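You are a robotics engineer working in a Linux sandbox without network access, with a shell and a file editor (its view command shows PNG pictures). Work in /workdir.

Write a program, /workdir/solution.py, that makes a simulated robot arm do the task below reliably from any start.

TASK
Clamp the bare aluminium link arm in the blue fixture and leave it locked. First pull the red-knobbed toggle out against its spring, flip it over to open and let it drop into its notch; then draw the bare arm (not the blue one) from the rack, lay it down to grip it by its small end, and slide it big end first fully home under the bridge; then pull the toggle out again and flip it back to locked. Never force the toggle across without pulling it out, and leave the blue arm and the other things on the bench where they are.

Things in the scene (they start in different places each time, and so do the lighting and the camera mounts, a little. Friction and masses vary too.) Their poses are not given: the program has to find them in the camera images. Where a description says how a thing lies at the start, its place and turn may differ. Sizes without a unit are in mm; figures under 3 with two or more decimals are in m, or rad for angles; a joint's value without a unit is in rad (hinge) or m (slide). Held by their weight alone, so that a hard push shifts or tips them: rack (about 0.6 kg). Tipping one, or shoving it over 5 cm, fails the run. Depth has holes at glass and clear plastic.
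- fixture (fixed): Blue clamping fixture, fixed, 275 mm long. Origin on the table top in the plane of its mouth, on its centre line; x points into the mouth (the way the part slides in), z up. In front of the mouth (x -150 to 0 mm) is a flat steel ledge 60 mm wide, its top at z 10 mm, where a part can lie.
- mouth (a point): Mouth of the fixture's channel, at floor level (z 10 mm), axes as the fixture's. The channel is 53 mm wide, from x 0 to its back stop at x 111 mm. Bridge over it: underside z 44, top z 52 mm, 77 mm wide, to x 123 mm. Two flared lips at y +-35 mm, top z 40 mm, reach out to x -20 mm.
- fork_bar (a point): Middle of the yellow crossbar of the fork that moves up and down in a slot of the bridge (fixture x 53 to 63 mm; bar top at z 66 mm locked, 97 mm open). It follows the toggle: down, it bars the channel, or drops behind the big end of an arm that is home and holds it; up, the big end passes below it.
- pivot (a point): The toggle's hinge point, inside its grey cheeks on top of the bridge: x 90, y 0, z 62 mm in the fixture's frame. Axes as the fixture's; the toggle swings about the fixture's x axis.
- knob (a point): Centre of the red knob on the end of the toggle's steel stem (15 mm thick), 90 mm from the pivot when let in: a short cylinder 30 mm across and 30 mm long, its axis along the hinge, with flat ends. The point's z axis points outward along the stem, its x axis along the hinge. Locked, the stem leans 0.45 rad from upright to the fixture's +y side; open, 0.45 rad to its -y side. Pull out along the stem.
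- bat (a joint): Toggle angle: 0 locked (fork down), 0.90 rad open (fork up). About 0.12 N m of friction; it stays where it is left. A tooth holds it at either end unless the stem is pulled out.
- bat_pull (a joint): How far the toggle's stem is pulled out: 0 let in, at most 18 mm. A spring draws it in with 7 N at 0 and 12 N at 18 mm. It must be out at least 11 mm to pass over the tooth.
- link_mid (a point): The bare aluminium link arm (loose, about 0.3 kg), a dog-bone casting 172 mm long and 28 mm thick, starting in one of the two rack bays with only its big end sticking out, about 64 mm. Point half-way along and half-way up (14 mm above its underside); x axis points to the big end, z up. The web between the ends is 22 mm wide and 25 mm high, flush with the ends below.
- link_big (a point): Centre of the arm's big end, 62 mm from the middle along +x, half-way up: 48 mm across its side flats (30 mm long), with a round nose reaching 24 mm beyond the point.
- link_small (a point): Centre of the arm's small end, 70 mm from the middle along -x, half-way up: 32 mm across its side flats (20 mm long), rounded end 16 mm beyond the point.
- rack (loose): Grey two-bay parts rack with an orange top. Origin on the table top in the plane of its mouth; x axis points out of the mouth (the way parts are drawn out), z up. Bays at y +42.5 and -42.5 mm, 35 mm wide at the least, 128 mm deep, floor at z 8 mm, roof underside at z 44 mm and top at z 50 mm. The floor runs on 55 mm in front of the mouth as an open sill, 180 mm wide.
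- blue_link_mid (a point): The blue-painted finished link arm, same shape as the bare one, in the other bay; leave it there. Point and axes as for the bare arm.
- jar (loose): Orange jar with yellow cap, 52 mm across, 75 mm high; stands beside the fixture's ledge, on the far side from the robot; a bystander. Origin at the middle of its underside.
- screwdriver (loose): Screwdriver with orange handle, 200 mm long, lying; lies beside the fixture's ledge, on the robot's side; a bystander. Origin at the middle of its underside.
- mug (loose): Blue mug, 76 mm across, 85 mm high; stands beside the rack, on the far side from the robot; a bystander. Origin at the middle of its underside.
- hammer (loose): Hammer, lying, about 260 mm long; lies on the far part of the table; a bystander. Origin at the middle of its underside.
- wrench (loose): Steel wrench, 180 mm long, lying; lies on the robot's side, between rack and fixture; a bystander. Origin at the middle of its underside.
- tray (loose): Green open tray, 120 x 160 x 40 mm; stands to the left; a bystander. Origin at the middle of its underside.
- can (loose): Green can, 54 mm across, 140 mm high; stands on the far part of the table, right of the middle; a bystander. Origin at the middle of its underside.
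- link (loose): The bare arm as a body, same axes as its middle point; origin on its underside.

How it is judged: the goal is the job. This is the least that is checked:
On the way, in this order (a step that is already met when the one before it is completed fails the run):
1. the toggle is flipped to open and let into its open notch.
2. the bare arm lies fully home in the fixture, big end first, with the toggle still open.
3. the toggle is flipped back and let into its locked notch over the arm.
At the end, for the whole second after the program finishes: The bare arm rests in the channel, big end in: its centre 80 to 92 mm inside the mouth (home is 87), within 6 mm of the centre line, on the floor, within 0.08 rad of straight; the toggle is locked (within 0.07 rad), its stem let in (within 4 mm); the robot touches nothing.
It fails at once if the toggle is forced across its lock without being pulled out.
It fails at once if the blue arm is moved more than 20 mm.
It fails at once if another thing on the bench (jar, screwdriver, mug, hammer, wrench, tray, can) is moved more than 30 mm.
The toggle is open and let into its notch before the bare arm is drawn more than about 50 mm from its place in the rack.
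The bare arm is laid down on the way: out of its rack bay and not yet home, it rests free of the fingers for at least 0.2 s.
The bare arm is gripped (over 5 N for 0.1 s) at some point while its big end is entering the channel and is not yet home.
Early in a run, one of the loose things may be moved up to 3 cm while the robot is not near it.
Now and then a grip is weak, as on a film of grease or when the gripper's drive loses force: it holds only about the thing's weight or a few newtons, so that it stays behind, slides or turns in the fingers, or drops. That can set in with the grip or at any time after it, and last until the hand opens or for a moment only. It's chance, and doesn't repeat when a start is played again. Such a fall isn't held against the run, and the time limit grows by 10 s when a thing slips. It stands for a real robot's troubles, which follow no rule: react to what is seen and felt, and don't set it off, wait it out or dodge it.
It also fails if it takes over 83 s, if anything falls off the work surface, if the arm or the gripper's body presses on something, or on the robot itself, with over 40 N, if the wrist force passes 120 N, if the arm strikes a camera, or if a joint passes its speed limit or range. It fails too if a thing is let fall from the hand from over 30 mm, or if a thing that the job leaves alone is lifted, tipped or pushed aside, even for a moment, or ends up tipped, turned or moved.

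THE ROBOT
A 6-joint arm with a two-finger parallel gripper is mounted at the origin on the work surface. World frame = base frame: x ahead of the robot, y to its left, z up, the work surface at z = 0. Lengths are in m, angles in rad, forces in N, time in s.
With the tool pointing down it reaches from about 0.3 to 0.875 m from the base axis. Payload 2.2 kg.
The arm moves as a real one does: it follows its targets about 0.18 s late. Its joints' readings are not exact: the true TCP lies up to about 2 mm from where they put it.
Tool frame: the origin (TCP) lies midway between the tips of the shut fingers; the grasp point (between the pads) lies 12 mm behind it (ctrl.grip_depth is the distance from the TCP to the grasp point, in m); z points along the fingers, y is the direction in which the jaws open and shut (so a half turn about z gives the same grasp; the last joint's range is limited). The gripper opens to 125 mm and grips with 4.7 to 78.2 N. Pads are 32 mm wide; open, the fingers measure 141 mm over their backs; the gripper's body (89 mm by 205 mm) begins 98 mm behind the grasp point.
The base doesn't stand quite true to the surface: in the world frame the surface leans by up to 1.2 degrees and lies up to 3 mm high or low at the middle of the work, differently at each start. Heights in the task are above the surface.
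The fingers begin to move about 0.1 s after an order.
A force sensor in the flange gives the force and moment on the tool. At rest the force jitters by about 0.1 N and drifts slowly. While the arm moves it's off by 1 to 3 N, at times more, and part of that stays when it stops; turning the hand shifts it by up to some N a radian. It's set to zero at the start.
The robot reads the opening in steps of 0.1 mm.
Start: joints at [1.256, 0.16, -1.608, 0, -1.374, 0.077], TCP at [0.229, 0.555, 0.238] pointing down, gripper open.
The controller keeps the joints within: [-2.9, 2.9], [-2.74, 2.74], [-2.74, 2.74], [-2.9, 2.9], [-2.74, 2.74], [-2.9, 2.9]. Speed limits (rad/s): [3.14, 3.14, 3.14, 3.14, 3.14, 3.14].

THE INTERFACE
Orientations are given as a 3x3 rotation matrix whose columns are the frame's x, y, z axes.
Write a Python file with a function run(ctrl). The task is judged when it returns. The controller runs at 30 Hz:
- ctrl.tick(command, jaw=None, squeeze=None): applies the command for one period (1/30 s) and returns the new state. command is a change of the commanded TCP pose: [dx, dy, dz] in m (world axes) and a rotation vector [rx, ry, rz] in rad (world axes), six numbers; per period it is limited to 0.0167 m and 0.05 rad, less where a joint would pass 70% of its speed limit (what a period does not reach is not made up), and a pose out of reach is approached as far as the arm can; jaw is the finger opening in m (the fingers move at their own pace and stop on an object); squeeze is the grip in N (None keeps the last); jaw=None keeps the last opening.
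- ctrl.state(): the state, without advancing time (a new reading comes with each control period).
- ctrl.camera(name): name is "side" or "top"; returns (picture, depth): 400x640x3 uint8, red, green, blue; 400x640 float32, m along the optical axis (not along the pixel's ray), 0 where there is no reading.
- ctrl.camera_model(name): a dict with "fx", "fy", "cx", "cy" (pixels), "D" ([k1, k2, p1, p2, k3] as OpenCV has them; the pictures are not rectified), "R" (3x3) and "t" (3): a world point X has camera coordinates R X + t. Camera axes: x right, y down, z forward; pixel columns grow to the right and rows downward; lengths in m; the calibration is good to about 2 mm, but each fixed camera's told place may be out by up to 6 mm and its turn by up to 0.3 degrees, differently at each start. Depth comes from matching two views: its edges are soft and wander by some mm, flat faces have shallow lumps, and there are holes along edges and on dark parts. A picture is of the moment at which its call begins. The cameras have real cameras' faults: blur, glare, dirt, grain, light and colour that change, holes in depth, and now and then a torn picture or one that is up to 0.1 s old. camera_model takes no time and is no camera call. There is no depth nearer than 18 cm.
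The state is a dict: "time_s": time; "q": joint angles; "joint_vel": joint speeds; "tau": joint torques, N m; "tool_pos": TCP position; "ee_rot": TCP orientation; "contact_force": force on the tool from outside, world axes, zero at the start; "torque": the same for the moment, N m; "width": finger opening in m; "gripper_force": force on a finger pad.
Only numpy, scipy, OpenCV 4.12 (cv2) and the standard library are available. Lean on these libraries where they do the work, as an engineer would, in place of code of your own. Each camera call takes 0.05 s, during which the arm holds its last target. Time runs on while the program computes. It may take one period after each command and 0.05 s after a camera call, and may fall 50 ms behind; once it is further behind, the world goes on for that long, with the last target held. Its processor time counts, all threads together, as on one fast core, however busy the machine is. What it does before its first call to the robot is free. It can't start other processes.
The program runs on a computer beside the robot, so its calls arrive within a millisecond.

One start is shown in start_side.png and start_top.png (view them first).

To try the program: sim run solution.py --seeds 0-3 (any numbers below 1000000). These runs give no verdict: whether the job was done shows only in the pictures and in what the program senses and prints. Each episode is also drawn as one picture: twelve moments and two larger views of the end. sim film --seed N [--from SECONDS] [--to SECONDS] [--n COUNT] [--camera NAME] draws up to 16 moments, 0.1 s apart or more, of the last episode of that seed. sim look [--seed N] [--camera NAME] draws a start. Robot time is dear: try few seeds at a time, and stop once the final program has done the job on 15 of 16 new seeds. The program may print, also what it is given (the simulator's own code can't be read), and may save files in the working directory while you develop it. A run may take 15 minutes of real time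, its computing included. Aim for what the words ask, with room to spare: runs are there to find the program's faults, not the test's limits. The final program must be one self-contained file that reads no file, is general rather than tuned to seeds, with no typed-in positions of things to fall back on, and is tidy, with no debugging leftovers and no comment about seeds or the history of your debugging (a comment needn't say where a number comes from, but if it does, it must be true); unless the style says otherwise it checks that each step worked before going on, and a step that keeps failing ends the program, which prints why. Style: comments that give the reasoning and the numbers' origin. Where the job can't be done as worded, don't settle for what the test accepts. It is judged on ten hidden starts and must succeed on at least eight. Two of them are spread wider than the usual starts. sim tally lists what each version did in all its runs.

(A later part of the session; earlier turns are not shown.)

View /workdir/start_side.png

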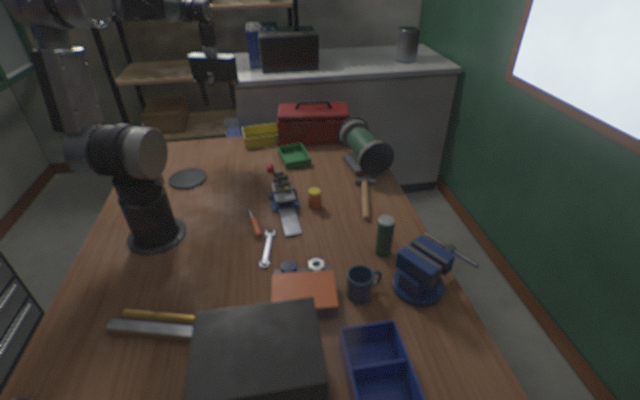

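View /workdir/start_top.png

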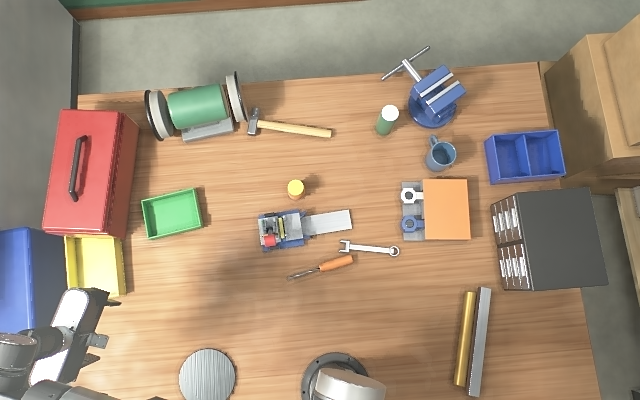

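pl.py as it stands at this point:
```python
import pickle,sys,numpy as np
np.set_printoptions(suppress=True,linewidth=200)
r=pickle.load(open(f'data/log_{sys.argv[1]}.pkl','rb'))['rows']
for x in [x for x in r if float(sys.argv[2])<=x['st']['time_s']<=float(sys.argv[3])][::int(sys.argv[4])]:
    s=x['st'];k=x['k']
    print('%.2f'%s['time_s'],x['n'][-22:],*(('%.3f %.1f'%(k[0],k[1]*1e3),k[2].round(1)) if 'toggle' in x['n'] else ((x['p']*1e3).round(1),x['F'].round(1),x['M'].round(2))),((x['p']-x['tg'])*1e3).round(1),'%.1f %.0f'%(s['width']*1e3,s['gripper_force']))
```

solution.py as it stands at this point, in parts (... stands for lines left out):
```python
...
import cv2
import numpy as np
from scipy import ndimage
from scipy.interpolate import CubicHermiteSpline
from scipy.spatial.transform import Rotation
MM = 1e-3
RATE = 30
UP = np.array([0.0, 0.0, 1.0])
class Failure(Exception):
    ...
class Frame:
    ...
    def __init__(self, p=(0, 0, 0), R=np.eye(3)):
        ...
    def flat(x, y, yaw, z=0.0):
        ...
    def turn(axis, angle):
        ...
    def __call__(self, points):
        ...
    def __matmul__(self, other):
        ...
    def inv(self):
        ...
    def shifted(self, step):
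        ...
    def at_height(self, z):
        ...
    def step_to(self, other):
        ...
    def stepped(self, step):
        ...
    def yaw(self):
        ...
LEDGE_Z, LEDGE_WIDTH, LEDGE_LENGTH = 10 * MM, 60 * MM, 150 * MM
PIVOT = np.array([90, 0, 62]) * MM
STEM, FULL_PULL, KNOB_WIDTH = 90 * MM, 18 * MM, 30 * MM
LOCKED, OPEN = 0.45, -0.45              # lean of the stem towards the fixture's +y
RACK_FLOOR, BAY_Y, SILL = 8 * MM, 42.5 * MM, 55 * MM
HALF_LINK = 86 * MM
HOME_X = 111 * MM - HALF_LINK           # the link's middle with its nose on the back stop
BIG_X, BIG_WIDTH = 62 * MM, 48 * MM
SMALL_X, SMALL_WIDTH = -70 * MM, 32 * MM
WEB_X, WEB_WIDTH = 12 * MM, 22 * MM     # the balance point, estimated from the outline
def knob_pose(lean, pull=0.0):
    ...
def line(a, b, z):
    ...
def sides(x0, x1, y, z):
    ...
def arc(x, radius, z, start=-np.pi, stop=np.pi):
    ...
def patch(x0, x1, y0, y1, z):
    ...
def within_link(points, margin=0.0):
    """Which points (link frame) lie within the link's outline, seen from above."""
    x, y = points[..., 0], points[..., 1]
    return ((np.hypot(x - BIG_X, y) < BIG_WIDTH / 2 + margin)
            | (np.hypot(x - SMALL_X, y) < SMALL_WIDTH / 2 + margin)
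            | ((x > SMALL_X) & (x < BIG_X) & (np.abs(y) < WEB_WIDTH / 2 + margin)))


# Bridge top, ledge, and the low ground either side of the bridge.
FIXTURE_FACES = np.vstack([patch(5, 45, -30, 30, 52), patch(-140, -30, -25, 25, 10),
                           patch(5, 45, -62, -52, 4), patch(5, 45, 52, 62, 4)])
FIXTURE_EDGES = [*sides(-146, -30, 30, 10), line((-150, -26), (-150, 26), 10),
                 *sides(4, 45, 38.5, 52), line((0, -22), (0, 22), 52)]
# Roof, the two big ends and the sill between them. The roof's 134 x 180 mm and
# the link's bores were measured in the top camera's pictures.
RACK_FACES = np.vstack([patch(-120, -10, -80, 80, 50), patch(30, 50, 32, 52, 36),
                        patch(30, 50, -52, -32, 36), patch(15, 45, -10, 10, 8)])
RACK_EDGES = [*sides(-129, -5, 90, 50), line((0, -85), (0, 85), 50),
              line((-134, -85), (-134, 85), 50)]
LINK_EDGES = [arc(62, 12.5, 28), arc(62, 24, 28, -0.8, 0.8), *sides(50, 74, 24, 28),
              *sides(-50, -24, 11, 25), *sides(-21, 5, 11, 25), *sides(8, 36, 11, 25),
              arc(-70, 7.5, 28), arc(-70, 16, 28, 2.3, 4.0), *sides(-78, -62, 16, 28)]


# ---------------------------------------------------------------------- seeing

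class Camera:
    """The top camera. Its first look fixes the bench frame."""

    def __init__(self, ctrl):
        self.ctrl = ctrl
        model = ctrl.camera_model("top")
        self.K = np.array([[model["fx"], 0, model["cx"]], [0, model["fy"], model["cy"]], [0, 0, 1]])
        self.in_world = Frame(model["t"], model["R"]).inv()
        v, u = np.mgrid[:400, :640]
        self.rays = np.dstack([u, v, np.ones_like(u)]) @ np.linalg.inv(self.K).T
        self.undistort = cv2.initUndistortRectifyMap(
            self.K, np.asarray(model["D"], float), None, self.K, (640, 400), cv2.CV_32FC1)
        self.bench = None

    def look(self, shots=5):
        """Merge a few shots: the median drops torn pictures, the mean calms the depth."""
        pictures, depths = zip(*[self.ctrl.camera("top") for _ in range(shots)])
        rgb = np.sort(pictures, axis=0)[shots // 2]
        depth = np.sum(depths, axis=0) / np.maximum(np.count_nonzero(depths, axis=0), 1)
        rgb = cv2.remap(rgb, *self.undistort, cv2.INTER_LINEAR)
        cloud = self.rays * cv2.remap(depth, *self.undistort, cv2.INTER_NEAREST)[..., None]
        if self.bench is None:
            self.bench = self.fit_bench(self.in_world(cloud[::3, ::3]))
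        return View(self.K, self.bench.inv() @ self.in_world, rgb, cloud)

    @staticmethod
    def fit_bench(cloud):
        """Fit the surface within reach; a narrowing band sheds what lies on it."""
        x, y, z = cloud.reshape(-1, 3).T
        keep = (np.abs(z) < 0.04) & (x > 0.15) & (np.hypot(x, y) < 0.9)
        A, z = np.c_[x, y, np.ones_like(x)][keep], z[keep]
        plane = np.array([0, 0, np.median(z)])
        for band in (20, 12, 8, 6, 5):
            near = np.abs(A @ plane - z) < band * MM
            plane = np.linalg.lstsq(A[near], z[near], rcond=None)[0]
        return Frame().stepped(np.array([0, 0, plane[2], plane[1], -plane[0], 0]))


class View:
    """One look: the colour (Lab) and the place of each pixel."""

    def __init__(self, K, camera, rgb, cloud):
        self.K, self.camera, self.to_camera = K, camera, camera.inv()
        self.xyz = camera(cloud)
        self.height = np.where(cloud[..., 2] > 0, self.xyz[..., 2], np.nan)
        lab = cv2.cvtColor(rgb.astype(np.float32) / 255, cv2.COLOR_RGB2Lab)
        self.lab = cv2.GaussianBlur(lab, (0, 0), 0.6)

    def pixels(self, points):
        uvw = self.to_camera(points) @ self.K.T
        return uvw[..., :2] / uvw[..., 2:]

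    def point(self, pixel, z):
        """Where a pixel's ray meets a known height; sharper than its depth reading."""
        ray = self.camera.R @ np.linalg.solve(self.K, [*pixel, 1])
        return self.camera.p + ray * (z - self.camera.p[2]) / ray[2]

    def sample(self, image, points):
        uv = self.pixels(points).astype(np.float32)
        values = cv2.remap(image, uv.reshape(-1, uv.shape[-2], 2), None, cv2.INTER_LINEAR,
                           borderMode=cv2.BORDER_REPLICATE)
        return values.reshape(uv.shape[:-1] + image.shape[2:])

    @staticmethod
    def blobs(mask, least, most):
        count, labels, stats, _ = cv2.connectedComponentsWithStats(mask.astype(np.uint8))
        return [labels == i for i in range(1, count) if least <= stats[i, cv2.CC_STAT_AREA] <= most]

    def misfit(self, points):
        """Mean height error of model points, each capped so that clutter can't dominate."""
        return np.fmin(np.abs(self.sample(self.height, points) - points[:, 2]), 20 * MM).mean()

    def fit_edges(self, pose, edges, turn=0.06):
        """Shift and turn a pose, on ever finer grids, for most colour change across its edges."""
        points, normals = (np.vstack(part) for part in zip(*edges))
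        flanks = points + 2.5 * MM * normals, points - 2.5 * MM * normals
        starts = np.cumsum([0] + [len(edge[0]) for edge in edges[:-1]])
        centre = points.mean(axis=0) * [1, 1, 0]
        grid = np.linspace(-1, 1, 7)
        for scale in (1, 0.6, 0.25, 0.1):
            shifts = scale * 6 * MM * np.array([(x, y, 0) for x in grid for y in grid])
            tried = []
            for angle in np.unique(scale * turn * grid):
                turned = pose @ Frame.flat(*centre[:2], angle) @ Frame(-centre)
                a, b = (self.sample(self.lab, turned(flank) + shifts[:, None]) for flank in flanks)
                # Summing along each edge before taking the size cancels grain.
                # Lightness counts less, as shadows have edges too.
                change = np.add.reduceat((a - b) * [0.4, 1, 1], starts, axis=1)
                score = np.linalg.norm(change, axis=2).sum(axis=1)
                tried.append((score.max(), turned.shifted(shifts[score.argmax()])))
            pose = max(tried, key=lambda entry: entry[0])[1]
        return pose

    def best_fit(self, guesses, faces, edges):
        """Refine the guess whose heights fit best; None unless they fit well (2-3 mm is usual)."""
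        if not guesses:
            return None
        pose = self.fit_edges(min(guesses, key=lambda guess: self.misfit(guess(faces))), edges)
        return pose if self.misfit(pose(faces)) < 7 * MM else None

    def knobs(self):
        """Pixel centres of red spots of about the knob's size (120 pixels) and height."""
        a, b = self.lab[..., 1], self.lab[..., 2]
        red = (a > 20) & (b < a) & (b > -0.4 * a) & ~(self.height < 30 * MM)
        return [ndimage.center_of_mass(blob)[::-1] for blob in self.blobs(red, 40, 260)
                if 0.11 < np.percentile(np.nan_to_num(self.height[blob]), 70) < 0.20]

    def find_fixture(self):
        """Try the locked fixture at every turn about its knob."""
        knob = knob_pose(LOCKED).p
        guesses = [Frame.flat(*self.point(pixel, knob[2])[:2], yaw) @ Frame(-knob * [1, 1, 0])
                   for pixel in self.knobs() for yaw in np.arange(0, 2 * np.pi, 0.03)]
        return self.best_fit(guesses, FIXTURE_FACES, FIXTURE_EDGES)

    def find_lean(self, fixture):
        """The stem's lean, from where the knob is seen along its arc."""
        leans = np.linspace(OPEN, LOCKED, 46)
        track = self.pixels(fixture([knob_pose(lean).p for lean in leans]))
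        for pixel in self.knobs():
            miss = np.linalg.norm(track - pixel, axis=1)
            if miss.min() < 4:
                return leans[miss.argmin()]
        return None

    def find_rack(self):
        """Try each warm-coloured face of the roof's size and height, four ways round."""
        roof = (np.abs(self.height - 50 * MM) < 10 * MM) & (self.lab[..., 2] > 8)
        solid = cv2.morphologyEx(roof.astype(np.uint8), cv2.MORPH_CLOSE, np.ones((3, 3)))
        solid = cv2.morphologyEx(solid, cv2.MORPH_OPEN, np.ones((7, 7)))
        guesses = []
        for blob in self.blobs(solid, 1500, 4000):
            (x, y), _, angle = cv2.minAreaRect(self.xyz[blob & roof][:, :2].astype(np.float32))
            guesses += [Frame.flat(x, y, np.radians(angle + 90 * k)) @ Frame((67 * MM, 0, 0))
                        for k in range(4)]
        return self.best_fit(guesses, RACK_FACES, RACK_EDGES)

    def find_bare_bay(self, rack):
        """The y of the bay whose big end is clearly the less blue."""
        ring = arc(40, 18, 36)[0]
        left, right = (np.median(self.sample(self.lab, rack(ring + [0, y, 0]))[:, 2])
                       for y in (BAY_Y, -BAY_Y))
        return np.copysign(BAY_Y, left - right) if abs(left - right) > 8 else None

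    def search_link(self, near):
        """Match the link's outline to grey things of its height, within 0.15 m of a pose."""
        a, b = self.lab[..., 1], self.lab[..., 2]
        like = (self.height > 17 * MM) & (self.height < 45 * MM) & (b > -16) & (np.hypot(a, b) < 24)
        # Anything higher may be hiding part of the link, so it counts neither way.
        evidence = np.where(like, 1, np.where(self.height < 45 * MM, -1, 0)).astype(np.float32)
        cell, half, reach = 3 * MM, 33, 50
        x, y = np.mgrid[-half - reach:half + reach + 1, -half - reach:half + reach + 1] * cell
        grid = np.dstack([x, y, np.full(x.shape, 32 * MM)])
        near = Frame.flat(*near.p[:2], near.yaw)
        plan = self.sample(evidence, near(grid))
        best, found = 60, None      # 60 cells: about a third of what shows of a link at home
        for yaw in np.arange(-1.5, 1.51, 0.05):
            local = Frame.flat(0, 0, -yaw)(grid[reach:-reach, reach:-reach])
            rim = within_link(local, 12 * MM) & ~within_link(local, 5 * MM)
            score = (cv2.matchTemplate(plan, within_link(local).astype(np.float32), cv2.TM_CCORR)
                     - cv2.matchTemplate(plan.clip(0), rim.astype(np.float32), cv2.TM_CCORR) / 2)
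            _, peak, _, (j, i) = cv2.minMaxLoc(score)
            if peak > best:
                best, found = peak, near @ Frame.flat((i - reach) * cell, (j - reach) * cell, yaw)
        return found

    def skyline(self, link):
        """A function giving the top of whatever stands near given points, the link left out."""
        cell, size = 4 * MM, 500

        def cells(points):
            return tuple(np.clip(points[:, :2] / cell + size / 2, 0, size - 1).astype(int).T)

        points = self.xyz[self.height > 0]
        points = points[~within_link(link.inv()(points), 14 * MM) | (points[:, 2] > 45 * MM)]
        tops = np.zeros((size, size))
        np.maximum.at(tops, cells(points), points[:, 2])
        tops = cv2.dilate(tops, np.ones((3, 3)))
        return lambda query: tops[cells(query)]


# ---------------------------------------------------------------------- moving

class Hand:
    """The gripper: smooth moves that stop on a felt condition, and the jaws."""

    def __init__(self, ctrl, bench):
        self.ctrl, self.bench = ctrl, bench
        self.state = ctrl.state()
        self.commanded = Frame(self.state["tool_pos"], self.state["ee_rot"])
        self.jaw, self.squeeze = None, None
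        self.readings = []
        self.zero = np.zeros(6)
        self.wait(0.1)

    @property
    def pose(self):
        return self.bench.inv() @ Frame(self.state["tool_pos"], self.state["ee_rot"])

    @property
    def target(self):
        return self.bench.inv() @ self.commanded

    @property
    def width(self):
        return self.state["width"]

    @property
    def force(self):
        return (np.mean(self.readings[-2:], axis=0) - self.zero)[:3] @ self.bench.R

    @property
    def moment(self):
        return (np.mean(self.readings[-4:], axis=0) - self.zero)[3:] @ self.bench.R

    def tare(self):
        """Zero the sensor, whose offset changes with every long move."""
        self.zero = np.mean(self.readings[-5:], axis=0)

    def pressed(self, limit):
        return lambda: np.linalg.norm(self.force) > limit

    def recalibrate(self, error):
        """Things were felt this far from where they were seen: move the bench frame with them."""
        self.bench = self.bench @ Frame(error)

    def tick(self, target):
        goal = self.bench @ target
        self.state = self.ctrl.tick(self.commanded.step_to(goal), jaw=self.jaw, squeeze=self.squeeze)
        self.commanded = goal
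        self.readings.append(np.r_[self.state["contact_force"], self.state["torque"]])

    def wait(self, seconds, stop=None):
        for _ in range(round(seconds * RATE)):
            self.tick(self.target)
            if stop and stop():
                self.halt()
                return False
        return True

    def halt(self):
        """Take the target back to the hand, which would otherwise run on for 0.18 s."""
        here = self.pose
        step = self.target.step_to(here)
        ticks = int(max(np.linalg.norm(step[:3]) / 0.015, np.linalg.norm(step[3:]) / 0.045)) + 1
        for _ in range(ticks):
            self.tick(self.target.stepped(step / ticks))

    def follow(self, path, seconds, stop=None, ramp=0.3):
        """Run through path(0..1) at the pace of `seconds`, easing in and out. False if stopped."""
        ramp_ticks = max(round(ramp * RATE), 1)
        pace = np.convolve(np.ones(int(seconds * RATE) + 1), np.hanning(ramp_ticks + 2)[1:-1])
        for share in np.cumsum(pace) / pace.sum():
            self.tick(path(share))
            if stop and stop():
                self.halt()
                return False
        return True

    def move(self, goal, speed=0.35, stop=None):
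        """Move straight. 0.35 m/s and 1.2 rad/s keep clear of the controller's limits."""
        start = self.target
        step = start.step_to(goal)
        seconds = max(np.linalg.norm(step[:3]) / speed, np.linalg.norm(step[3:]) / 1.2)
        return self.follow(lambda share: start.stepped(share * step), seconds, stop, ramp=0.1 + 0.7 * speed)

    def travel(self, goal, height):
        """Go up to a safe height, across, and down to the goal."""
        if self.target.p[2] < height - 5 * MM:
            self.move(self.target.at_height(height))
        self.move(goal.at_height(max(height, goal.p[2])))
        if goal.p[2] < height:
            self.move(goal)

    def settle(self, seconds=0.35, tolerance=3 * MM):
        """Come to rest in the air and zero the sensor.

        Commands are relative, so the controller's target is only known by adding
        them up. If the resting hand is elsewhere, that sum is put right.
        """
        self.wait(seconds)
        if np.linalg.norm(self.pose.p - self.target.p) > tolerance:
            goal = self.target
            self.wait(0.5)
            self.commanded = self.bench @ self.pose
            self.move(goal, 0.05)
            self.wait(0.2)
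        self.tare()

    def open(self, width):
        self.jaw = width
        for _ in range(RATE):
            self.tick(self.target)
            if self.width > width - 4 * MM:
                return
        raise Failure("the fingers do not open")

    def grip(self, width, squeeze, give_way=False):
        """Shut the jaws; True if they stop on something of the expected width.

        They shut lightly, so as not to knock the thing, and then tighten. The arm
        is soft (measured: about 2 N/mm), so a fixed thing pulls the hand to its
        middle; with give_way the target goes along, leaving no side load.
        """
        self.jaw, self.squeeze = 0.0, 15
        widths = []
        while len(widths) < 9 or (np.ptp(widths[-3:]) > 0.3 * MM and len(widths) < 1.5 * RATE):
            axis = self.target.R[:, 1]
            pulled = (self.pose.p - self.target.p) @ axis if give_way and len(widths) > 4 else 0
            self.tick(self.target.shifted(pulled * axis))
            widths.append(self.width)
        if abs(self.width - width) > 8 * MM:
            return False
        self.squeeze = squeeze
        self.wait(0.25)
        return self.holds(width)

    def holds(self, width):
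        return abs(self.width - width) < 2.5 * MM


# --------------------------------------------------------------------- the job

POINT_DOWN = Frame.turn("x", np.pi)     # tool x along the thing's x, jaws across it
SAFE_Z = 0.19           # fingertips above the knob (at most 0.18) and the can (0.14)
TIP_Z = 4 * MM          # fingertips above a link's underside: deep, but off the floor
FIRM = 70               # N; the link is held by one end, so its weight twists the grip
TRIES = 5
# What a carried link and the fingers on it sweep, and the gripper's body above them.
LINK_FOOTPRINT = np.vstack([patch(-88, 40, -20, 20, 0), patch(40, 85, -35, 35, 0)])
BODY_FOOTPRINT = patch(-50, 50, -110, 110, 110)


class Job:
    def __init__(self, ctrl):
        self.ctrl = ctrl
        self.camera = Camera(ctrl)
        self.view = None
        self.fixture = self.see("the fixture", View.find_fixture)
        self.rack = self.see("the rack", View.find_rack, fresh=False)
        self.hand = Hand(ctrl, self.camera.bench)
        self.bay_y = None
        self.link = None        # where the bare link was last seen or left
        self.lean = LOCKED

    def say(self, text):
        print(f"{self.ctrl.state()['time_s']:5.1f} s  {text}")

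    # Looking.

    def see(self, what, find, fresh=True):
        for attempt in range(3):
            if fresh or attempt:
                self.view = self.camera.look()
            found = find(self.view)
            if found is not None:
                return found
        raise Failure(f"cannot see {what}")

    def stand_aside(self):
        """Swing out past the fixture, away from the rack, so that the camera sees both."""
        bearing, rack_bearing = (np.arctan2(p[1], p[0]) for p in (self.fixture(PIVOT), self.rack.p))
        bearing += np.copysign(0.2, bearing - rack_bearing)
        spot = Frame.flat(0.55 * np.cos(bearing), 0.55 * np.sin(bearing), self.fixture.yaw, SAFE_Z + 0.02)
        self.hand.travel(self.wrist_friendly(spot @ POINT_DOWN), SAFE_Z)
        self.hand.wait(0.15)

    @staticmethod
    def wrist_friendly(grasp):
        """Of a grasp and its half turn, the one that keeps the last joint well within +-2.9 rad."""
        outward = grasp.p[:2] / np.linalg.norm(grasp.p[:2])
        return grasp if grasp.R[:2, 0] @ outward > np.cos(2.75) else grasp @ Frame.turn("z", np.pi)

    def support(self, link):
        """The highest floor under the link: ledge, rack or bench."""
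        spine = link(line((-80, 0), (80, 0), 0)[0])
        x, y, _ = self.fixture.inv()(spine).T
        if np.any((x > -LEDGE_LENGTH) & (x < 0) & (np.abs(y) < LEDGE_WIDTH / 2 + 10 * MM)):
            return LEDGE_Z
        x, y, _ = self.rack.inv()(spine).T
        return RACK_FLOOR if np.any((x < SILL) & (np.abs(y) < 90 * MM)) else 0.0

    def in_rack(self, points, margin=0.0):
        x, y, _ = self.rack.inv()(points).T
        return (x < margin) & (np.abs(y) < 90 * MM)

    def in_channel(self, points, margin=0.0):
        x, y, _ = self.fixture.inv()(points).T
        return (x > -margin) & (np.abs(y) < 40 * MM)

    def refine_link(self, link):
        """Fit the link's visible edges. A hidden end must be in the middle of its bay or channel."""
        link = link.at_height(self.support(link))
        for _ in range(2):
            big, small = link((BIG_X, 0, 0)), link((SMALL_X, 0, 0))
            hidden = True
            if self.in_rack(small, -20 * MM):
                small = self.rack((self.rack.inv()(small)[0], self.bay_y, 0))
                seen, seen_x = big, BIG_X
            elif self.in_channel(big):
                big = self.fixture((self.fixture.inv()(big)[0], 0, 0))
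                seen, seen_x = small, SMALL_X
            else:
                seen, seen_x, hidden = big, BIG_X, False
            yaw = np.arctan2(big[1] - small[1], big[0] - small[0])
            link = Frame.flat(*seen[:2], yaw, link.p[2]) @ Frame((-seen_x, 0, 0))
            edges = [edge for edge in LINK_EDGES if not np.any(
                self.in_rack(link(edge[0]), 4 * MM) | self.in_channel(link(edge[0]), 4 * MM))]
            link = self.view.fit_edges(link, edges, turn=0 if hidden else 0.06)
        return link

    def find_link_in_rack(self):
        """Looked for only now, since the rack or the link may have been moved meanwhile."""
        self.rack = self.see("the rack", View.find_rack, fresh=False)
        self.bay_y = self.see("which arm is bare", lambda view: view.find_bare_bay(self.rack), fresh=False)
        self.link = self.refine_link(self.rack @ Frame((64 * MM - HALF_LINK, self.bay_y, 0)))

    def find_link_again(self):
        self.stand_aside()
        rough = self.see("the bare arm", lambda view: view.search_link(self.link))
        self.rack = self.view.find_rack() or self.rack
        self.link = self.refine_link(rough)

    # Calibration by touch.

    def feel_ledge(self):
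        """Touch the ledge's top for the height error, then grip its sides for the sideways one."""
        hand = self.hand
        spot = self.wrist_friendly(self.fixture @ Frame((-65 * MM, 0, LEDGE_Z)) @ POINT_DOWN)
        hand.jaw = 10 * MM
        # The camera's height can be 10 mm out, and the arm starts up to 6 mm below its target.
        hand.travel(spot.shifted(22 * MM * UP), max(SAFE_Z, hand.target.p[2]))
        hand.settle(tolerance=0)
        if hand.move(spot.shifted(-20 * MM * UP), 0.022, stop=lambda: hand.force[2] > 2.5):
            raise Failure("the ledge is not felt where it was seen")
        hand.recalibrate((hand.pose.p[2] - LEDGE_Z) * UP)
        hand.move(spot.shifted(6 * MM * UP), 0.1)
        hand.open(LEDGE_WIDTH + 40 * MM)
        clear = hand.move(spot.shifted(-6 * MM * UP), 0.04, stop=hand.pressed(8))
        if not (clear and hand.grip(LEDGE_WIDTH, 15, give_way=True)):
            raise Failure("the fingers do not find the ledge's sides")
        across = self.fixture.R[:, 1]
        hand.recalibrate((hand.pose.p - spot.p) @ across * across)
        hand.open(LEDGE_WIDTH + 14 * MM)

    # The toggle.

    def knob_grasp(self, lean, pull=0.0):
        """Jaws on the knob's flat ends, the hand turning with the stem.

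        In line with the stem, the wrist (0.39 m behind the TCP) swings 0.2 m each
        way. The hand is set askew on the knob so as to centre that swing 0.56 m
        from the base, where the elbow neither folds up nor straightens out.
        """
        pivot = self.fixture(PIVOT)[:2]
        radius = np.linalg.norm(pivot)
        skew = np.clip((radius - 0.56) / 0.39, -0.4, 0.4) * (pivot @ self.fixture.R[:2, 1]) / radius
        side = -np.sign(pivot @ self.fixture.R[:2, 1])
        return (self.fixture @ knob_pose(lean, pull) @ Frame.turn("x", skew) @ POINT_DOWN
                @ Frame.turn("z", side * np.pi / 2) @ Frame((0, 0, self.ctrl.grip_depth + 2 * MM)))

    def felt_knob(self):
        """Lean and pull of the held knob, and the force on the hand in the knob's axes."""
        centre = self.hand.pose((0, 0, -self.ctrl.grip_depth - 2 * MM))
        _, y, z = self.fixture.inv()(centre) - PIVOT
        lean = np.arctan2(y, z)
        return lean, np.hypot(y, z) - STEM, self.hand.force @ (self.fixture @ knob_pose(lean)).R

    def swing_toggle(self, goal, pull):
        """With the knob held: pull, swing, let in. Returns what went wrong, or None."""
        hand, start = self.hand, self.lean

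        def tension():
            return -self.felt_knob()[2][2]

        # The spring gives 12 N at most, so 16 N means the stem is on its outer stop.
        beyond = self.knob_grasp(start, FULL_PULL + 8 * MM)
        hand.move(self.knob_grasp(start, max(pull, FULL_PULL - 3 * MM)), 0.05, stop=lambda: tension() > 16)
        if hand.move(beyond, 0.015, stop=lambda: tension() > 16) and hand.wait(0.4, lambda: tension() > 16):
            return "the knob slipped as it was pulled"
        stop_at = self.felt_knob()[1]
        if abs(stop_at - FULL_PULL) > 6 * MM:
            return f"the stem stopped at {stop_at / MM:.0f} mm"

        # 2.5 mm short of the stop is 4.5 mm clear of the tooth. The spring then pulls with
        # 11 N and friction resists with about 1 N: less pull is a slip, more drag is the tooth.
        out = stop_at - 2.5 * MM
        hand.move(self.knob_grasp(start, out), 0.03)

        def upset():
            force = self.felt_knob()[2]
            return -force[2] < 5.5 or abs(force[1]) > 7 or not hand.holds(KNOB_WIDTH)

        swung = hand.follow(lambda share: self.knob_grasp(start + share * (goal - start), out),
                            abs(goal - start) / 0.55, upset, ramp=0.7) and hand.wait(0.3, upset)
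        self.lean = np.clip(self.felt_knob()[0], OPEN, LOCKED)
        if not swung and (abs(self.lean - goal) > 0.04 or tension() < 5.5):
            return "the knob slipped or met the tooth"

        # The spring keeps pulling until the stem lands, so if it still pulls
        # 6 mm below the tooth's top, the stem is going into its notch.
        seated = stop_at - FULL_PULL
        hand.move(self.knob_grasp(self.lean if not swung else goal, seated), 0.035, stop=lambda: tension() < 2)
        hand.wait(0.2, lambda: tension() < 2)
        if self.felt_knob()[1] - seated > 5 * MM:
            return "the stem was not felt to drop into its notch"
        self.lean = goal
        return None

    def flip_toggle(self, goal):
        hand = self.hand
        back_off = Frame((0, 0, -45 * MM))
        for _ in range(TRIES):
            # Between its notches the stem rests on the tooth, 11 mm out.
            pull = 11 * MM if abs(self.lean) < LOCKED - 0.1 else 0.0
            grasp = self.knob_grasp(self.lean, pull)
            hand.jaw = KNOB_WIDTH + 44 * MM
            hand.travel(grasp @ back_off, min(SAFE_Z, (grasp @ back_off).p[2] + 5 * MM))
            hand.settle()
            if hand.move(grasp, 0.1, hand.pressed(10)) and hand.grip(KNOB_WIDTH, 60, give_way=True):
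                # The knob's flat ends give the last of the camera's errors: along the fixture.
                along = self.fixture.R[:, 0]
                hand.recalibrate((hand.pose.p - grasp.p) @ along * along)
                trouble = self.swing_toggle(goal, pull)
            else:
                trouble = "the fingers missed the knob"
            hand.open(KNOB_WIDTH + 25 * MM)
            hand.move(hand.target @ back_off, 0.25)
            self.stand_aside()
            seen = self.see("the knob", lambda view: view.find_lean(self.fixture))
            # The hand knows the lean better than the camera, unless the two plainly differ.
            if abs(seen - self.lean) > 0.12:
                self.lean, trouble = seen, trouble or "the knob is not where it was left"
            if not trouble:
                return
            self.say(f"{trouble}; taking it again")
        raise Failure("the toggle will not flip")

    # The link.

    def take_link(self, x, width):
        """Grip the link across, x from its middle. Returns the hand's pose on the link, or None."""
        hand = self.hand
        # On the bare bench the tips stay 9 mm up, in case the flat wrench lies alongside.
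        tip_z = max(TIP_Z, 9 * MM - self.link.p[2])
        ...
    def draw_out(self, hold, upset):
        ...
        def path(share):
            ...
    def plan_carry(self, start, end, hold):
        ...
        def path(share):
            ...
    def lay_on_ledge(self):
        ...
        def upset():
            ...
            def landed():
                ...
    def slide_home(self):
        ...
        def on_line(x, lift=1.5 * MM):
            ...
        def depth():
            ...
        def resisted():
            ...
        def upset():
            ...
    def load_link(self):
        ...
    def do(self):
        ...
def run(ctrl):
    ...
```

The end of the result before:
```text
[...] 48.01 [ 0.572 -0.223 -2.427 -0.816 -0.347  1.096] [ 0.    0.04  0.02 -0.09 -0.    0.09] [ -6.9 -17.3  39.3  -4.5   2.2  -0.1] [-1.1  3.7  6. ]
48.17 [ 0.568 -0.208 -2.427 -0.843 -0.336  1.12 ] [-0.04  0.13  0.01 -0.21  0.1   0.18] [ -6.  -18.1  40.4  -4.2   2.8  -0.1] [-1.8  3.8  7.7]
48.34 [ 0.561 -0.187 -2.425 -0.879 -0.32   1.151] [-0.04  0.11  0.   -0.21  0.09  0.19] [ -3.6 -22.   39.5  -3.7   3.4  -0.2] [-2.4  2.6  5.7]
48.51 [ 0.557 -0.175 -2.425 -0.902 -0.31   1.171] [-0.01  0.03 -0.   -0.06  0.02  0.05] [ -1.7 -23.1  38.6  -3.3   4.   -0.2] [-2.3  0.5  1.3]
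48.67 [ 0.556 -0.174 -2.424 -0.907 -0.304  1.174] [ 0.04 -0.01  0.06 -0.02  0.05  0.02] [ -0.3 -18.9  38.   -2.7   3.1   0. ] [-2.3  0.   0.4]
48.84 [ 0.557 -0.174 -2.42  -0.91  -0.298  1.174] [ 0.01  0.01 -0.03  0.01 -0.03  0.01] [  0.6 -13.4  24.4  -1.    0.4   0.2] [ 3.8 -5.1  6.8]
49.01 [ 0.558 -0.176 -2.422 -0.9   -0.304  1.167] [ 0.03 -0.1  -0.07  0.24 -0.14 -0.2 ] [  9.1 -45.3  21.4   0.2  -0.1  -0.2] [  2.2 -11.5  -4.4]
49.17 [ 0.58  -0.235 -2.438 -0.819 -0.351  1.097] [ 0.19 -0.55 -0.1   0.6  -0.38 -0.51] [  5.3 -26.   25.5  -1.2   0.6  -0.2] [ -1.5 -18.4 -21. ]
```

```bash
cd /workdir; cat > ed.py <<'E'
s=open('solution.py').read()
a=s.index('    def knob_grasp(');b=s.index('    # The link.\n')
s=s[:a]+'''    def knob_grasp(self, lean, pull=0.0):
        """Pads centred on the knob's flat ends, hand upright.

        The knob's axis is the hinge's, so it turns between the pads as the stem
        swings. Turning the hand with it would sweep the wrist through 0.4 m,
        which this arm cannot track to the few mm that the tooth allows.
        """
        centre = self.fixture @ Frame(knob_pose(lean, pull).p)
        side = np.sign(self.fixture.p @ self.fixture.R[:, 1]) or 1
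        return centre @ Frame.turn("z", side * np.pi / 2) @ POINT_DOWN @ Frame((0, 0, self.ctrl.grip_depth))

    def felt_knob(self):
        """Lean and pull of the held knob, and the force on the hand in the knob's axes."""
        _, y, z = self.fixture.inv()(self.hand.pose((0, 0, -self.ctrl.grip_depth))) - PIVOT
        lean = np.arctan2(y, z)
        return lean, np.hypot(y, z) - STEM, self.hand.force @ (self.fixture @ knob_pose(lean)).R

    def swing_toggle(self, goal):
        """With the knob held: pull, swing, let in. Returns what went wrong, or None."""
        hand, start = self.hand, self.lean

        def tension():
            return -self.felt_knob()[2][2]

        def on_stop():
            return tension() > TAUT

        if (hand.move(self.knob_grasp(start, FULL_PULL - 3 * MM), 0.05, on_stop)
                and hand.move(self.knob_grasp(start, FULL_PULL + 8 * MM), 0.015, on_stop)
                and (tension() < 6 or hand.wait(0.4, on_stop))):
            return "the knob slipped as it was pulled"
        stop_at = out = self.felt_knob()[1]
        if abs(stop_at - FULL_PULL) > 6 * MM:
            return f"the stem stopped at {stop_at / MM:.0f} mm"

        def along_arc(share):
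            nonlocal out
            out += np.clip(TAUT - tension(), -8, 3) * 0.06 * MM
            return self.knob_grasp(start + share * (goal - start), out)

        def upset():
            _, pull, force = self.felt_knob()
            return -force[2] < 6 or abs(force[1]) > 14 or pull > stop_at + 9 * MM or not hand.holds(KNOB_WIDTH)

        swung = hand.follow(along_arc, abs(goal - start) / 0.55, upset, ramp=0.5) and hand.wait(0.3, upset)
        self.lean, out, _ = self.felt_knob()
        if abs(self.lean - goal) > 0.06 or tension() < 6:
            return "the knob slipped or met the tooth"

        seated = out - FULL_PULL
        if hand.move(self.knob_grasp(goal, seated), 0.035, stop=lambda: tension() < 2):
            hand.wait(0.25, lambda: tension() < 2)
        if self.felt_knob()[1] - seated > 5 * MM:
            return "the stem was not felt to drop into its notch"
        self.lean = goal
        return None

    def flip_toggle(self, goal):
        hand = self.hand
        for _ in range(TRIES):
            # Between its notches the stem rests on the tooth, 11 mm out.
            grasp = self.knob_grasp(self.lean, 11 * MM if abs(self.lean) < LOCKED - 0.1 else 0.0)
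            hand.jaw = KNOB_WIDTH + 44 * MM
            hand.travel(grasp.at_height(SAFE_Z), SAFE_Z)
            hand.settle()
            if hand.move(grasp, 0.1, hand.pressed(10)) and hand.wait(0.1) and hand.grip(KNOB_WIDTH, 35, give_way=True):
                # The knob's flat ends give the last of the camera's errors: along the fixture.
                along = self.fixture.R[:, 0]
                hand.recalibrate((hand.pose.p - grasp.p) @ along * along)
                trouble = self.swing_toggle(goal)
            else:
                trouble = "the fingers missed the knob"
            hand.open(KNOB_WIDTH + 25 * MM)
            self.stand_aside()
            seen = self.see("the knob", lambda view: view.find_lean(self.fixture))
            # The hand knows the lean better than the camera, unless the two plainly differ.
            if abs(seen - self.lean) > 0.12:
                self.lean, trouble = seen, trouble or "the knob is not where it was left"
            if not trouble:
                return
            self.say(f"{trouble}; taking it again")
        raise Failure("the toggle will not flip")

'''+s[b:]
s=s.replace("TRIES = 5\n","TAUT = 16               # N; the spring gives 12 at most, so the stem is then on its outer stop\nTRIES = 5\n")
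open('solution.py','w').write(s)
E
python3 ed.py; cat > tog.py <<'E'

TRIES=1
def do(s):
    s.feel_ledge(); s.flip_toggle(OPEN); s.flip_toggle(LOCKED)
Job.do=do
E
cat solution.py tog.py dbg.py > t.py; sim run t.py --seeds 0;  python3 pl.py 23018 10 30 3 | grep -v travel
```

```text
seed 0: ran (31.12 s, 0.2 s of it while the program computed)
  peaks (forces smoothed over 0.04 s; joint_speed as a share of its limit): {'wrist_N': 22.92, 'joint_speed': 0.44}
  printed:
       fix [0.645 0.154 0.   ] 1.75 rack [ 0.592 -0.172  0.   ] 1.47
       [6.4] halt [-65.3  -1.    2.1] F [ 0.8  1.4 15.1] w 10.0
       [6.4] recal [-0.  -0.  -7.9]
       [8.2] recal [-4.3 -0.8  0. ]
       [12.7] recal [-0.   0.2  0. ]
       [13.9] halt [ 90.   47.  148.3] F [  0.2 -10.4 -18.4] w 29.9 knob 0.449 18.5
       lean seen -0.43
       [23.5] recal [-0.1  0.4  0. ]
       [24.6] halt [ 90.1 -46.4 148.6] F [  1.1   2.1 -17.4] w 29.9 knob -0.442 18.6
       lean seen 0.43
     29.8 s  the knob slipped or met the tooth; taking it again
    Stopped: the toggle will not flip.
    log 23018 q [ 0.2   0.02 -1.79  0.   -1.39 -1.57] [ 1.26  0.52 -1.34  0.03 -1.    0.26]
seed 0 drawn, picture: /workdir/pics/film_9_0.png
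1 run
10.93 lip_toggle/settle/wait 0.273 54.4 [-3.1 -5.1 -1.3] [-5.  -0.2 -0.4] 73.9 0
11.03 lip_toggle/settle/wait 0.278 54.6 [-3.  -5.6 -1.9] [-2.   0.6 -0.4] 73.9 0
11.12 lip_toggle/settle/wait 0.278 54.6 [-3.7 -5.5 -1.5] [-1.3  0.5 -0.4] 73.9 0
11.22 lip_toggle/move/follow 0.276 54.7 [0.2 0.3 0. ] [-1.   0.3 -0.3] 73.9 0
11.32 lip_toggle/move/follow 0.275 54.7 [-0.2  0.4  0.1] [-0.7  0.2  3.3] 73.9 0
11.43 lip_toggle/move/follow 0.273 53.9 [-0.   0.1  0.7] [-0.4 -0.4 12.1] 73.9 0
11.53 lip_toggle/move/follow 0.278 49.1 [ 0.2 -0.7  0.4] [ 0.  -1.1 17. ] 73.9 0
11.62 lip_toggle/move/follow 0.307 39.8 [0.4 0.1 0.9] [-0.2  0.  16.7] 73.9 0
11.72 lip_toggle/move/follow 0.336 30.2 [-0.6 -0.3  1.2] [-0.3  0.5 16.2] 73.9 0
11.82 lip_toggle/move/follow 0.363 21.1 [-0.2 -0.2  0.6] [-0.2  0.3 16.3] 73.9 0
11.93 lip_toggle/move/follow 0.395 12.1 [-0.6 -0.1  0.3] [-0.2  0.1 13. ] 73.9 0
12.03 flip_toggle/wait 0.436 4.4 [ 0.  -0.5 -0.9] [-0.4  0.7  4.5] 73.9 0
12.12 flip_toggle/grip 0.456 0.9 [ 0.5 -0.  -0.7] [-0.5  0.9  0.6] 73.9 0
12.22 flip_toggle/grip 0.445 0.5 [ 0.4 -0.4 -0. ] [-0.1 -0.2  0.7] 56.9 0
12.32 flip_toggle/grip 0.445 0.3 [ 0.6 -0.2  0.2] [-0.  -0.3  0.5] 30.6 2
12.43 flip_toggle/grip 0.446 0.3 [ 0.4 -0.   0.1] [ 0.  -0.2  0.4] 30.0 15
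12.53 flip_toggle/grip/wait 0.446 0.3 [ 1.6 -0.3  1.4] [-0.  -0.2  0.4] 29.9 35
12.62 flip_toggle/grip/wait 0.446 0.3 [ 1.2 -0.5  1.8] [-0.  -0.2  0.4] 29.9 35
12.72 ing_toggle/move/follow 0.446 0.3 [ 1.  -1.1  2.6] [-0.  -0.2  0.4] 29.9 35
12.82 ing_toggle/move/follow 0.446 0.3 [ 1.  -1.1  3. ] [-0.  -1.2 -1.6] 29.9 35
12.93 ing_toggle/move/follow 0.446 0.3 [ 1.  -1.5  3. ] [-0.  -3.1 -5.7] 29.9 35
13.03 ing_toggle/move/follow 0.448 0.8 [ 0.3 -2.3 -8.1] [-0.  -4.8 -9.3] 29.9 35
13.12 ing_toggle/move/follow 0.447 5.5 [ 0.7 -2.  -8.7] [-0.  -4.3 -8.3] 29.9 35
13.22 ing_toggle/move/follow 0.447 9.4 [ 0.5 -1.7 -9.9] [-0.  -3.  -5.4] 29.9 35
13.32 ing_toggle/move/follow 0.447 11.6 [  0.2  -1.1 -10.9] [-0.  -2.7 -4.8] 29.9 35
13.43 ing_toggle/move/follow 0.448 12.9 [  0.3  -1.7 -11.4] [-0.  -2.7 -5. ] 29.9 35
13.53 ing_toggle/move/follow 0.448 14.3 [  0.8  -1.2 -11.5] [-0.  -2.8 -5.1] 29.9 35
13.62 ing_toggle/move/follow 0.448 15.7 [  0.4  -1.5 -12.3] [-0.  -2.8 -5.1] 29.9 35
13.72 ing_toggle/move/follow 0.448 17.1 [  0.3  -1.9 -12.7] [-0.  -2.8 -5.2] 29.9 35
13.82 ing_toggle/move/follow 0.447 18.5 [ -0.2  -0.7 -14.6] [-0.  -2.9 -5.3] 29.9 35
13.93 le/swing_toggle/follow 0.449 18.5 [  0.2  -1.4 -21.1] [-0.   0.1 -0.1] 29.9 35
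14.03 le/swing_toggle/follow 0.449 18.5 [  0.4  -2.1 -20.4] [-0.   0.4  1. ] 29.9 35
14.12 le/swing_toggle/follow 0.449 17.1 [  0.7  -3.5 -11.2] [ 0.   1.1 -0.7] 29.9 35
14.22 le/swing_toggle/follow 0.449 15.3 [ -0.2  -3.8 -11.8] [ 0.1  3.  -4.2] 29.9 35
14.32 le/swing_toggle/follow 0.446 15.0 [ -1.1  -0.4 -11.6] [ 0.1  7.1 -6.7] 29.9 35
14.43 le/swing_toggle/follow 0.436 15.3 [ -1.2   2.5 -11.9] [ 0.2 11.8 -8.4] 29.9 35
14.53 le/swing_toggle/follow 0.412 16.1 [ -0.2   6.4 -12.2] [ 0.4 15.4 -8.8] 29.9 35
14.62 le/swing_toggle/follow 0.347 16.7 [ -0.1   6.6 -12.9] [ 0.4 14.8 -7.5] 29.9 35
14.72 le/swing_toggle/follow 0.274 17.9 [ -0.3   6.6 -12.6] [ 0.5 13.4 -5.5] 29.9 35
14.82 le/swing_toggle/follow 0.211 18.7 [ -0.2   6.3 -12.6] [ 0.5 12.9 -4.3] 29.9 35
14.93 le/swing_toggle/follow 0.151 19.3 [ -0.1   6.6 -14. ] [ 0.5 12.4 -3.5] 29.9 35
15.03 le/swing_toggle/follow 0.096 19.5 [  0.8   6.5 -15.2] [ 0.5 12.6 -2.9] 29.9 35
15.12 le/swing_toggle/follow 0.041 19.8 [  1.7   6.4 -16.1] [ 0.5 12.6 -2. ] 29.9 35
15.22 le/swing_toggle/follow -0.012 20.0 [  1.7   5.9 -16.1] [ 0.6 12.8 -1. ] 29.9 35
15.32 le/swing_toggle/follow -0.065 20.2 [  1.7   6.  -15.2] [ 0.6 12.9 -0.1] 29.9 35
15.43 le/swing_toggle/follow -0.119 20.4 [  0.8   5.7 -13.8] [ 0.6 13.   0.6] 29.9 35
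15.53 le/swing_toggle/follow -0.173 20.7 [  1.9   5.9 -12.3] [ 0.7 13.   1. ] 29.9 35
15.62 le/swing_toggle/follow -0.226 20.9 [  0.9   5.7 -12.5] [ 0.7 13.2  1.5] 29.9 35
15.72 le/swing_toggle/follow -0.278 21.1 [  1.3   4.7 -12.9] [ 0.8 13.   1.7] 29.9 35
15.82 le/swing_toggle/follow -0.330 21.3 [  2.    4.5 -12.5] [ 0.8 11.5  1.4] 29.9 35
15.93 le/swing_toggle/follow -0.374 21.5 [  2.3   4.9 -12.7] [0.8 8.9 0.2] 29.9 35
16.02 le/swing_toggle/follow -0.404 21.6 [  2.5   5.2 -12.8] [ 0.8  6.4 -1.2] 29.9 35
16.12 ggle/swing_toggle/wait -0.416 21.8 [  2.2   5.1 -13.1] [ 0.8  5.1 -1.8] 29.9 35
16.23 ggle/swing_toggle/wait -0.419 21.8 [  2.5   5.1 -14.3] [ 0.8  4.8 -1.9] 29.9 35
16.32 ggle/swing_toggle/wait -0.420 21.8 [  2.4   5.4 -14.6] [ 0.9  4.8 -1.9] 29.9 35
16.43 ing_toggle/move/follow -0.420 21.8 [  2.4   5.5 -14.5] [ 0.9  4.5 -1.2] 29.9 35
16.52 ing_toggle/move/follow -0.420 21.8 [  2.2   5.5 -14.6] [0.9 3.1 1.7] 29.9 35
16.62 ing_toggle/move/follow -0.423 21.8 [  2.4   6.  -12.7] [0.9 1.2 4.6] 29.9 35
16.73 ing_toggle/move/follow -0.429 19.3 [  3.2   5.7 -11.7] [0.8 0.2 5.2] 29.9 35
16.82 ing_toggle/move/follow -0.429 16.1 [  3.7   5.4 -11.2] [ 0.7 -0.   5.3] 29.9 35
16.93 ing_toggle/move/follow -0.430 13.3 [ 3.8  5.4 -9.4] [ 0.6 -0.4  5.8] 29.9 35
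17.02 ing_toggle/move/follow -0.431 10.4 [ 4.5  6.4 -9.1] [ 0.5 -0.7  6.1] 29.9 35
17.12 ggle/swing_toggle/wait -0.432 7.6 [ 4.7  6.4 -7.5] [ 0.5 -0.   4.1] 29.9 35
17.23 ggle/swing_toggle/wait -0.437 6.2 [ 4.8  6.1 -6.8] [0.5 0.2 2.7] 29.9 35
17.32 ggle/swing_toggle/wait -0.438 5.8 [ 4.4  6.1 -6.6] [0.5 0.2 2.3] 29.9 35
17.43 flip_toggle/open -0.439 5.7 [ 4.3  6.1 -6.6] [0.5 0.2 2.2] 29.9 35
17.52 flip_toggle/open -0.493 11.0 [ 0.3 -2.9 -0.3] [-1.2 -7.2  4.4] 46.6 0
19.73 oggle/stand_aside/wait 0.733 126.8 [4.6 4.6 3.8] [-2.1 -8.   1.6] 55.0 0
19.82 oggle/stand_aside/wait 0.748 130.8 [4.1 4.3 4.3] [ 0.4 -2.8  2.3] 55.0 0
21.77 lip_toggle/settle/wait -0.234 49.2 [ 0.3 -0.8  0. ] [ 2.   7.  -4.1] 73.9 0
21.88 lip_toggle/settle/wait -0.260 49.5 [ 0.4 -1.   0.4] [ 0.4  3.4 -4.6] 73.9 0
21.98 lip_toggle/settle/wait -0.266 51.3 [0.5 0.  0.8] [ 0.4  2.1 -3.2] 73.9 0
22.07 lip_toggle/move/follow -0.271 52.8 [ 0.1 -0.1 -0.1] [ 0.5  1.  -1.9] 73.9 0
22.18 lip_toggle/move/follow -0.271 52.9 [-0.2 -0.3 -0.8] [0.3 0.9 1.7] 73.9 0
22.27 lip_toggle/move/follow -0.272 53.3 [-0.2  0.2 -0.5] [ 0.1  0.6 11.5] 73.9 0
22.38 lip_toggle/move/follow -0.292 51.3 [ 0.1 -0.4  1.1] [ 0.5 -1.6 18.5] 73.9 0
22.48 lip_toggle/move/follow -0.308 41.3 [ 0.1 -0.  -0.1] [ 0.2 -0.6 18.1] 73.9 0
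22.57 lip_toggle/move/follow -0.328 30.2 [ 0.   0.  -0.6] [-0.1  0.5 16.5] 73.9 0
22.68 lip_toggle/move/follow -0.358 21.0 [-0.4  1.2 -0.4] [-0.2  0.3 16.5] 73.9 0
22.77 lip_toggle/move/follow -0.392 12.2 [-0.2 -0.2  0.5] [-0.2  0.1 13.1] 73.9 0
22.88 flip_toggle/wait -0.423 3.8 [ 0.1 -0.9 -1. ] [-0.5  0.7  4.5] 73.9 0
22.98 flip_toggle/grip -0.439 0.0 [ 0.1 -0.1 -0.8] [-0.6  0.9  0.5] 73.9 0
23.07 flip_toggle/grip -0.449 0.7 [-0.3  0.1 -0.1] [-0.4 -0.2  0.7] 56.9 0
23.18 flip_toggle/grip -0.451 0.5 [-0.4 -0.1 -0.3] [-0.  -0.3  0.5] 30.6 1
23.27 flip_toggle/grip -0.450 0.4 [-0.3  0.8 -0.1] [ 0.1 -0.2  0.3] 30.0 15
23.38 flip_toggle/grip/wait -0.451 0.4 [1.5 0.2 0. ] [-0.  -0.2  0.3] 29.9 35
23.48 flip_toggle/grip/wait -0.451 0.4 [1.4 0.4 0.1] [-0.1 -0.2  0.3] 29.9 35
23.57 ing_toggle/move/follow -0.451 0.4 [1.2 0.6 0.9] [-0.  -0.2  0.3] 29.9 35
23.68 ing_toggle/move/follow -0.451 0.4 [1.3 0.9 1.1] [-0.   0.7 -1.7] 29.9 35
23.77 ing_toggle/move/follow -0.451 0.4 [1.7 1.3 1.5] [-0.   2.7 -5.8] 29.9 35
23.88 ing_toggle/move/follow -0.450 0.5 [ 1.4 -3.3 -5.5] [-0.   4.7 -9.7] 29.9 35
23.98 ing_toggle/move/follow -0.449 2.8 [ 0.7 -6.  -9.2] [  0.    5.4 -10.8] 29.9 35
24.07 ing_toggle/move/follow -0.447 8.8 [  0.6  -4.8 -10.2] [ 0.2  3.2 -5.9] 29.9 35
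24.18 ing_toggle/move/follow -0.446 11.8 [ -0.2  -5.5 -10.9] [ 0.3  2.7 -4.4] 29.9 35
24.27 ing_toggle/move/follow -0.445 13.4 [ -0.6  -6.  -11.7] [ 0.2  2.6 -4.2] 29.9 35
24.38 ing_toggle/move/follow -0.445 15.3 [ -0.7  -5.2 -12.3] [ 0.2  2.5 -3.7] 29.9 35
24.48 ing_toggle/move/follow -0.444 17.1 [  0.   -4.7 -12.9] [ 0.2  2.4 -3.4] 29.9 35
24.57 ing_toggle/move/follow -0.443 18.5 [  0.3  -4.9 -14.9] [ 0.2  2.5 -3.3] 29.9 35
24.68 le/swing_toggle/follow -0.441 18.6 [  1.2  -5.8 -17.7] [0.1 0.9 0.5] 29.9 35
24.77 le/swing_toggle/follow -0.440 18.6 [  1.1  -5.  -18.1] [0.2 0.5 0.6] 29.9 35
24.88 le/swing_toggle/follow -0.441 18.5 [  1.7  -2.6 -14. ] [ 0.1 -1.3 -0.1] 29.9 35
24.98 le/swing_toggle/follow -0.438 18.5 [  1.9  -3.3 -13.7] [ 0.1 -4.6 -1.9] 29.9 35
25.07 le/swing_toggle/follow -0.427 18.5 [  1.7  -6.5 -15.6] [-0.  -8.5 -3.6] 29.9 35
25.18 le/swing_toggle/follow -0.385 18.6 [  2.8  -6.4 -16.5] [-0.1 -9.9 -3.7] 29.9 35
25.27 le/swing_toggle/follow -0.332 18.7 [  1.8  -6.4 -16.5] [ -0.  -10.2  -3. ] 29.9 35
25.38 le/swing_toggle/follow -0.278 18.8 [  2.7  -5.5 -17.7] [ -0.  -10.4  -2.2] 29.9 35
25.48 le/swing_toggle/follow -0.226 18.9 [  3.1  -6.1 -18.5] [ -0.  -10.8  -1.3] 29.9 35
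25.57 le/swing_toggle/follow -0.175 19.0 [  1.9  -6.3 -18.2] [ -0.  -11.3  -0.2] 29.9 35
25.68 le/swing_toggle/follow -0.126 19.1 [  2.2  -6.  -17.6] [ -0.1 -11.8   0.8] 29.9 35
25.77 le/swing_toggle/follow -0.076 19.1 [  2.6  -5.4 -15.5] [ -0.1 -12.2   1.7] 29.9 35
25.88 le/swing_toggle/follow -0.028 19.2 [  1.9  -5.7 -14.8] [ -0.1 -12.7   2.2] 29.9 35
25.98 le/swing_toggle/follow 0.021 19.3 [  1.9  -6.1 -15.2] [ -0.1 -13.3   2.8] 29.9 35
26.07 le/swing_toggle/follow 0.069 19.4 [  1.6  -5.3 -15.6] [ -0.2 -13.7   3.5] 29.9 35
26.18 le/swing_toggle/follow 0.117 19.5 [  1.2  -6.2 -16.6] [ -0.2 -14.2   4.4] 29.9 35
26.27 le/swing_toggle/follow 0.164 19.6 [  1.5  -5.  -16.4] [ -0.2 -14.7   5.6] 29.9 35
26.38 le/swing_toggle/follow 0.210 19.8 [  1.2  -5.5 -16.1] [ -0.3 -15.2   6.7] 29.9 35
26.48 le/swing_toggle/follow 0.255 19.9 [  0.9  -5.6 -14.5] [ -0.3 -15.1   7.4] 29.9 35
26.57 le/swing_toggle/follow 0.298 20.0 [  1.8  -5.6 -13.7] [ -0.3 -13.6   7.2] 29.9 35
26.68 le/swing_toggle/follow 0.334 20.1 [  1.5  -5.1 -13.5] [ -0.4 -11.1   6.3] 29.9 35
26.77 ggle/swing_toggle/wait 0.356 20.2 [  1.1  -4.8 -14.8] [-0.4 -9.1  5.3] 29.9 35
26.88 ggle/swing_toggle/wait 0.366 20.2 [  0.9  -4.9 -15.9] [-0.4 -8.1  4.9] 29.9 35
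26.98 ggle/swing_toggle/wait 0.369 20.2 [  1.3  -5.2 -16.6] [-0.4 -7.8  4.8] 29.9 35
27.07 flip_toggle/open 0.370 20.2 [  1.   -5.4 -16.3] [-0.4 -7.7  4.8] 29.9 35
27.18 flip_toggle/open 0.370 20.2 [  1.1  -5.3 -16.6] [-0.4 -7.7  4.8] 33.0 0
27.27 flip_toggle/open 0.408 23.1 [-0.3  1.  -0.1] [-1.7 -2.5  5.8] 50.8 0
29.48 oggle/stand_aside/wait 0.752 130.2 [3.2 3.9 4.2] [-0.4 -2.6  1.2] 55.0 0
```

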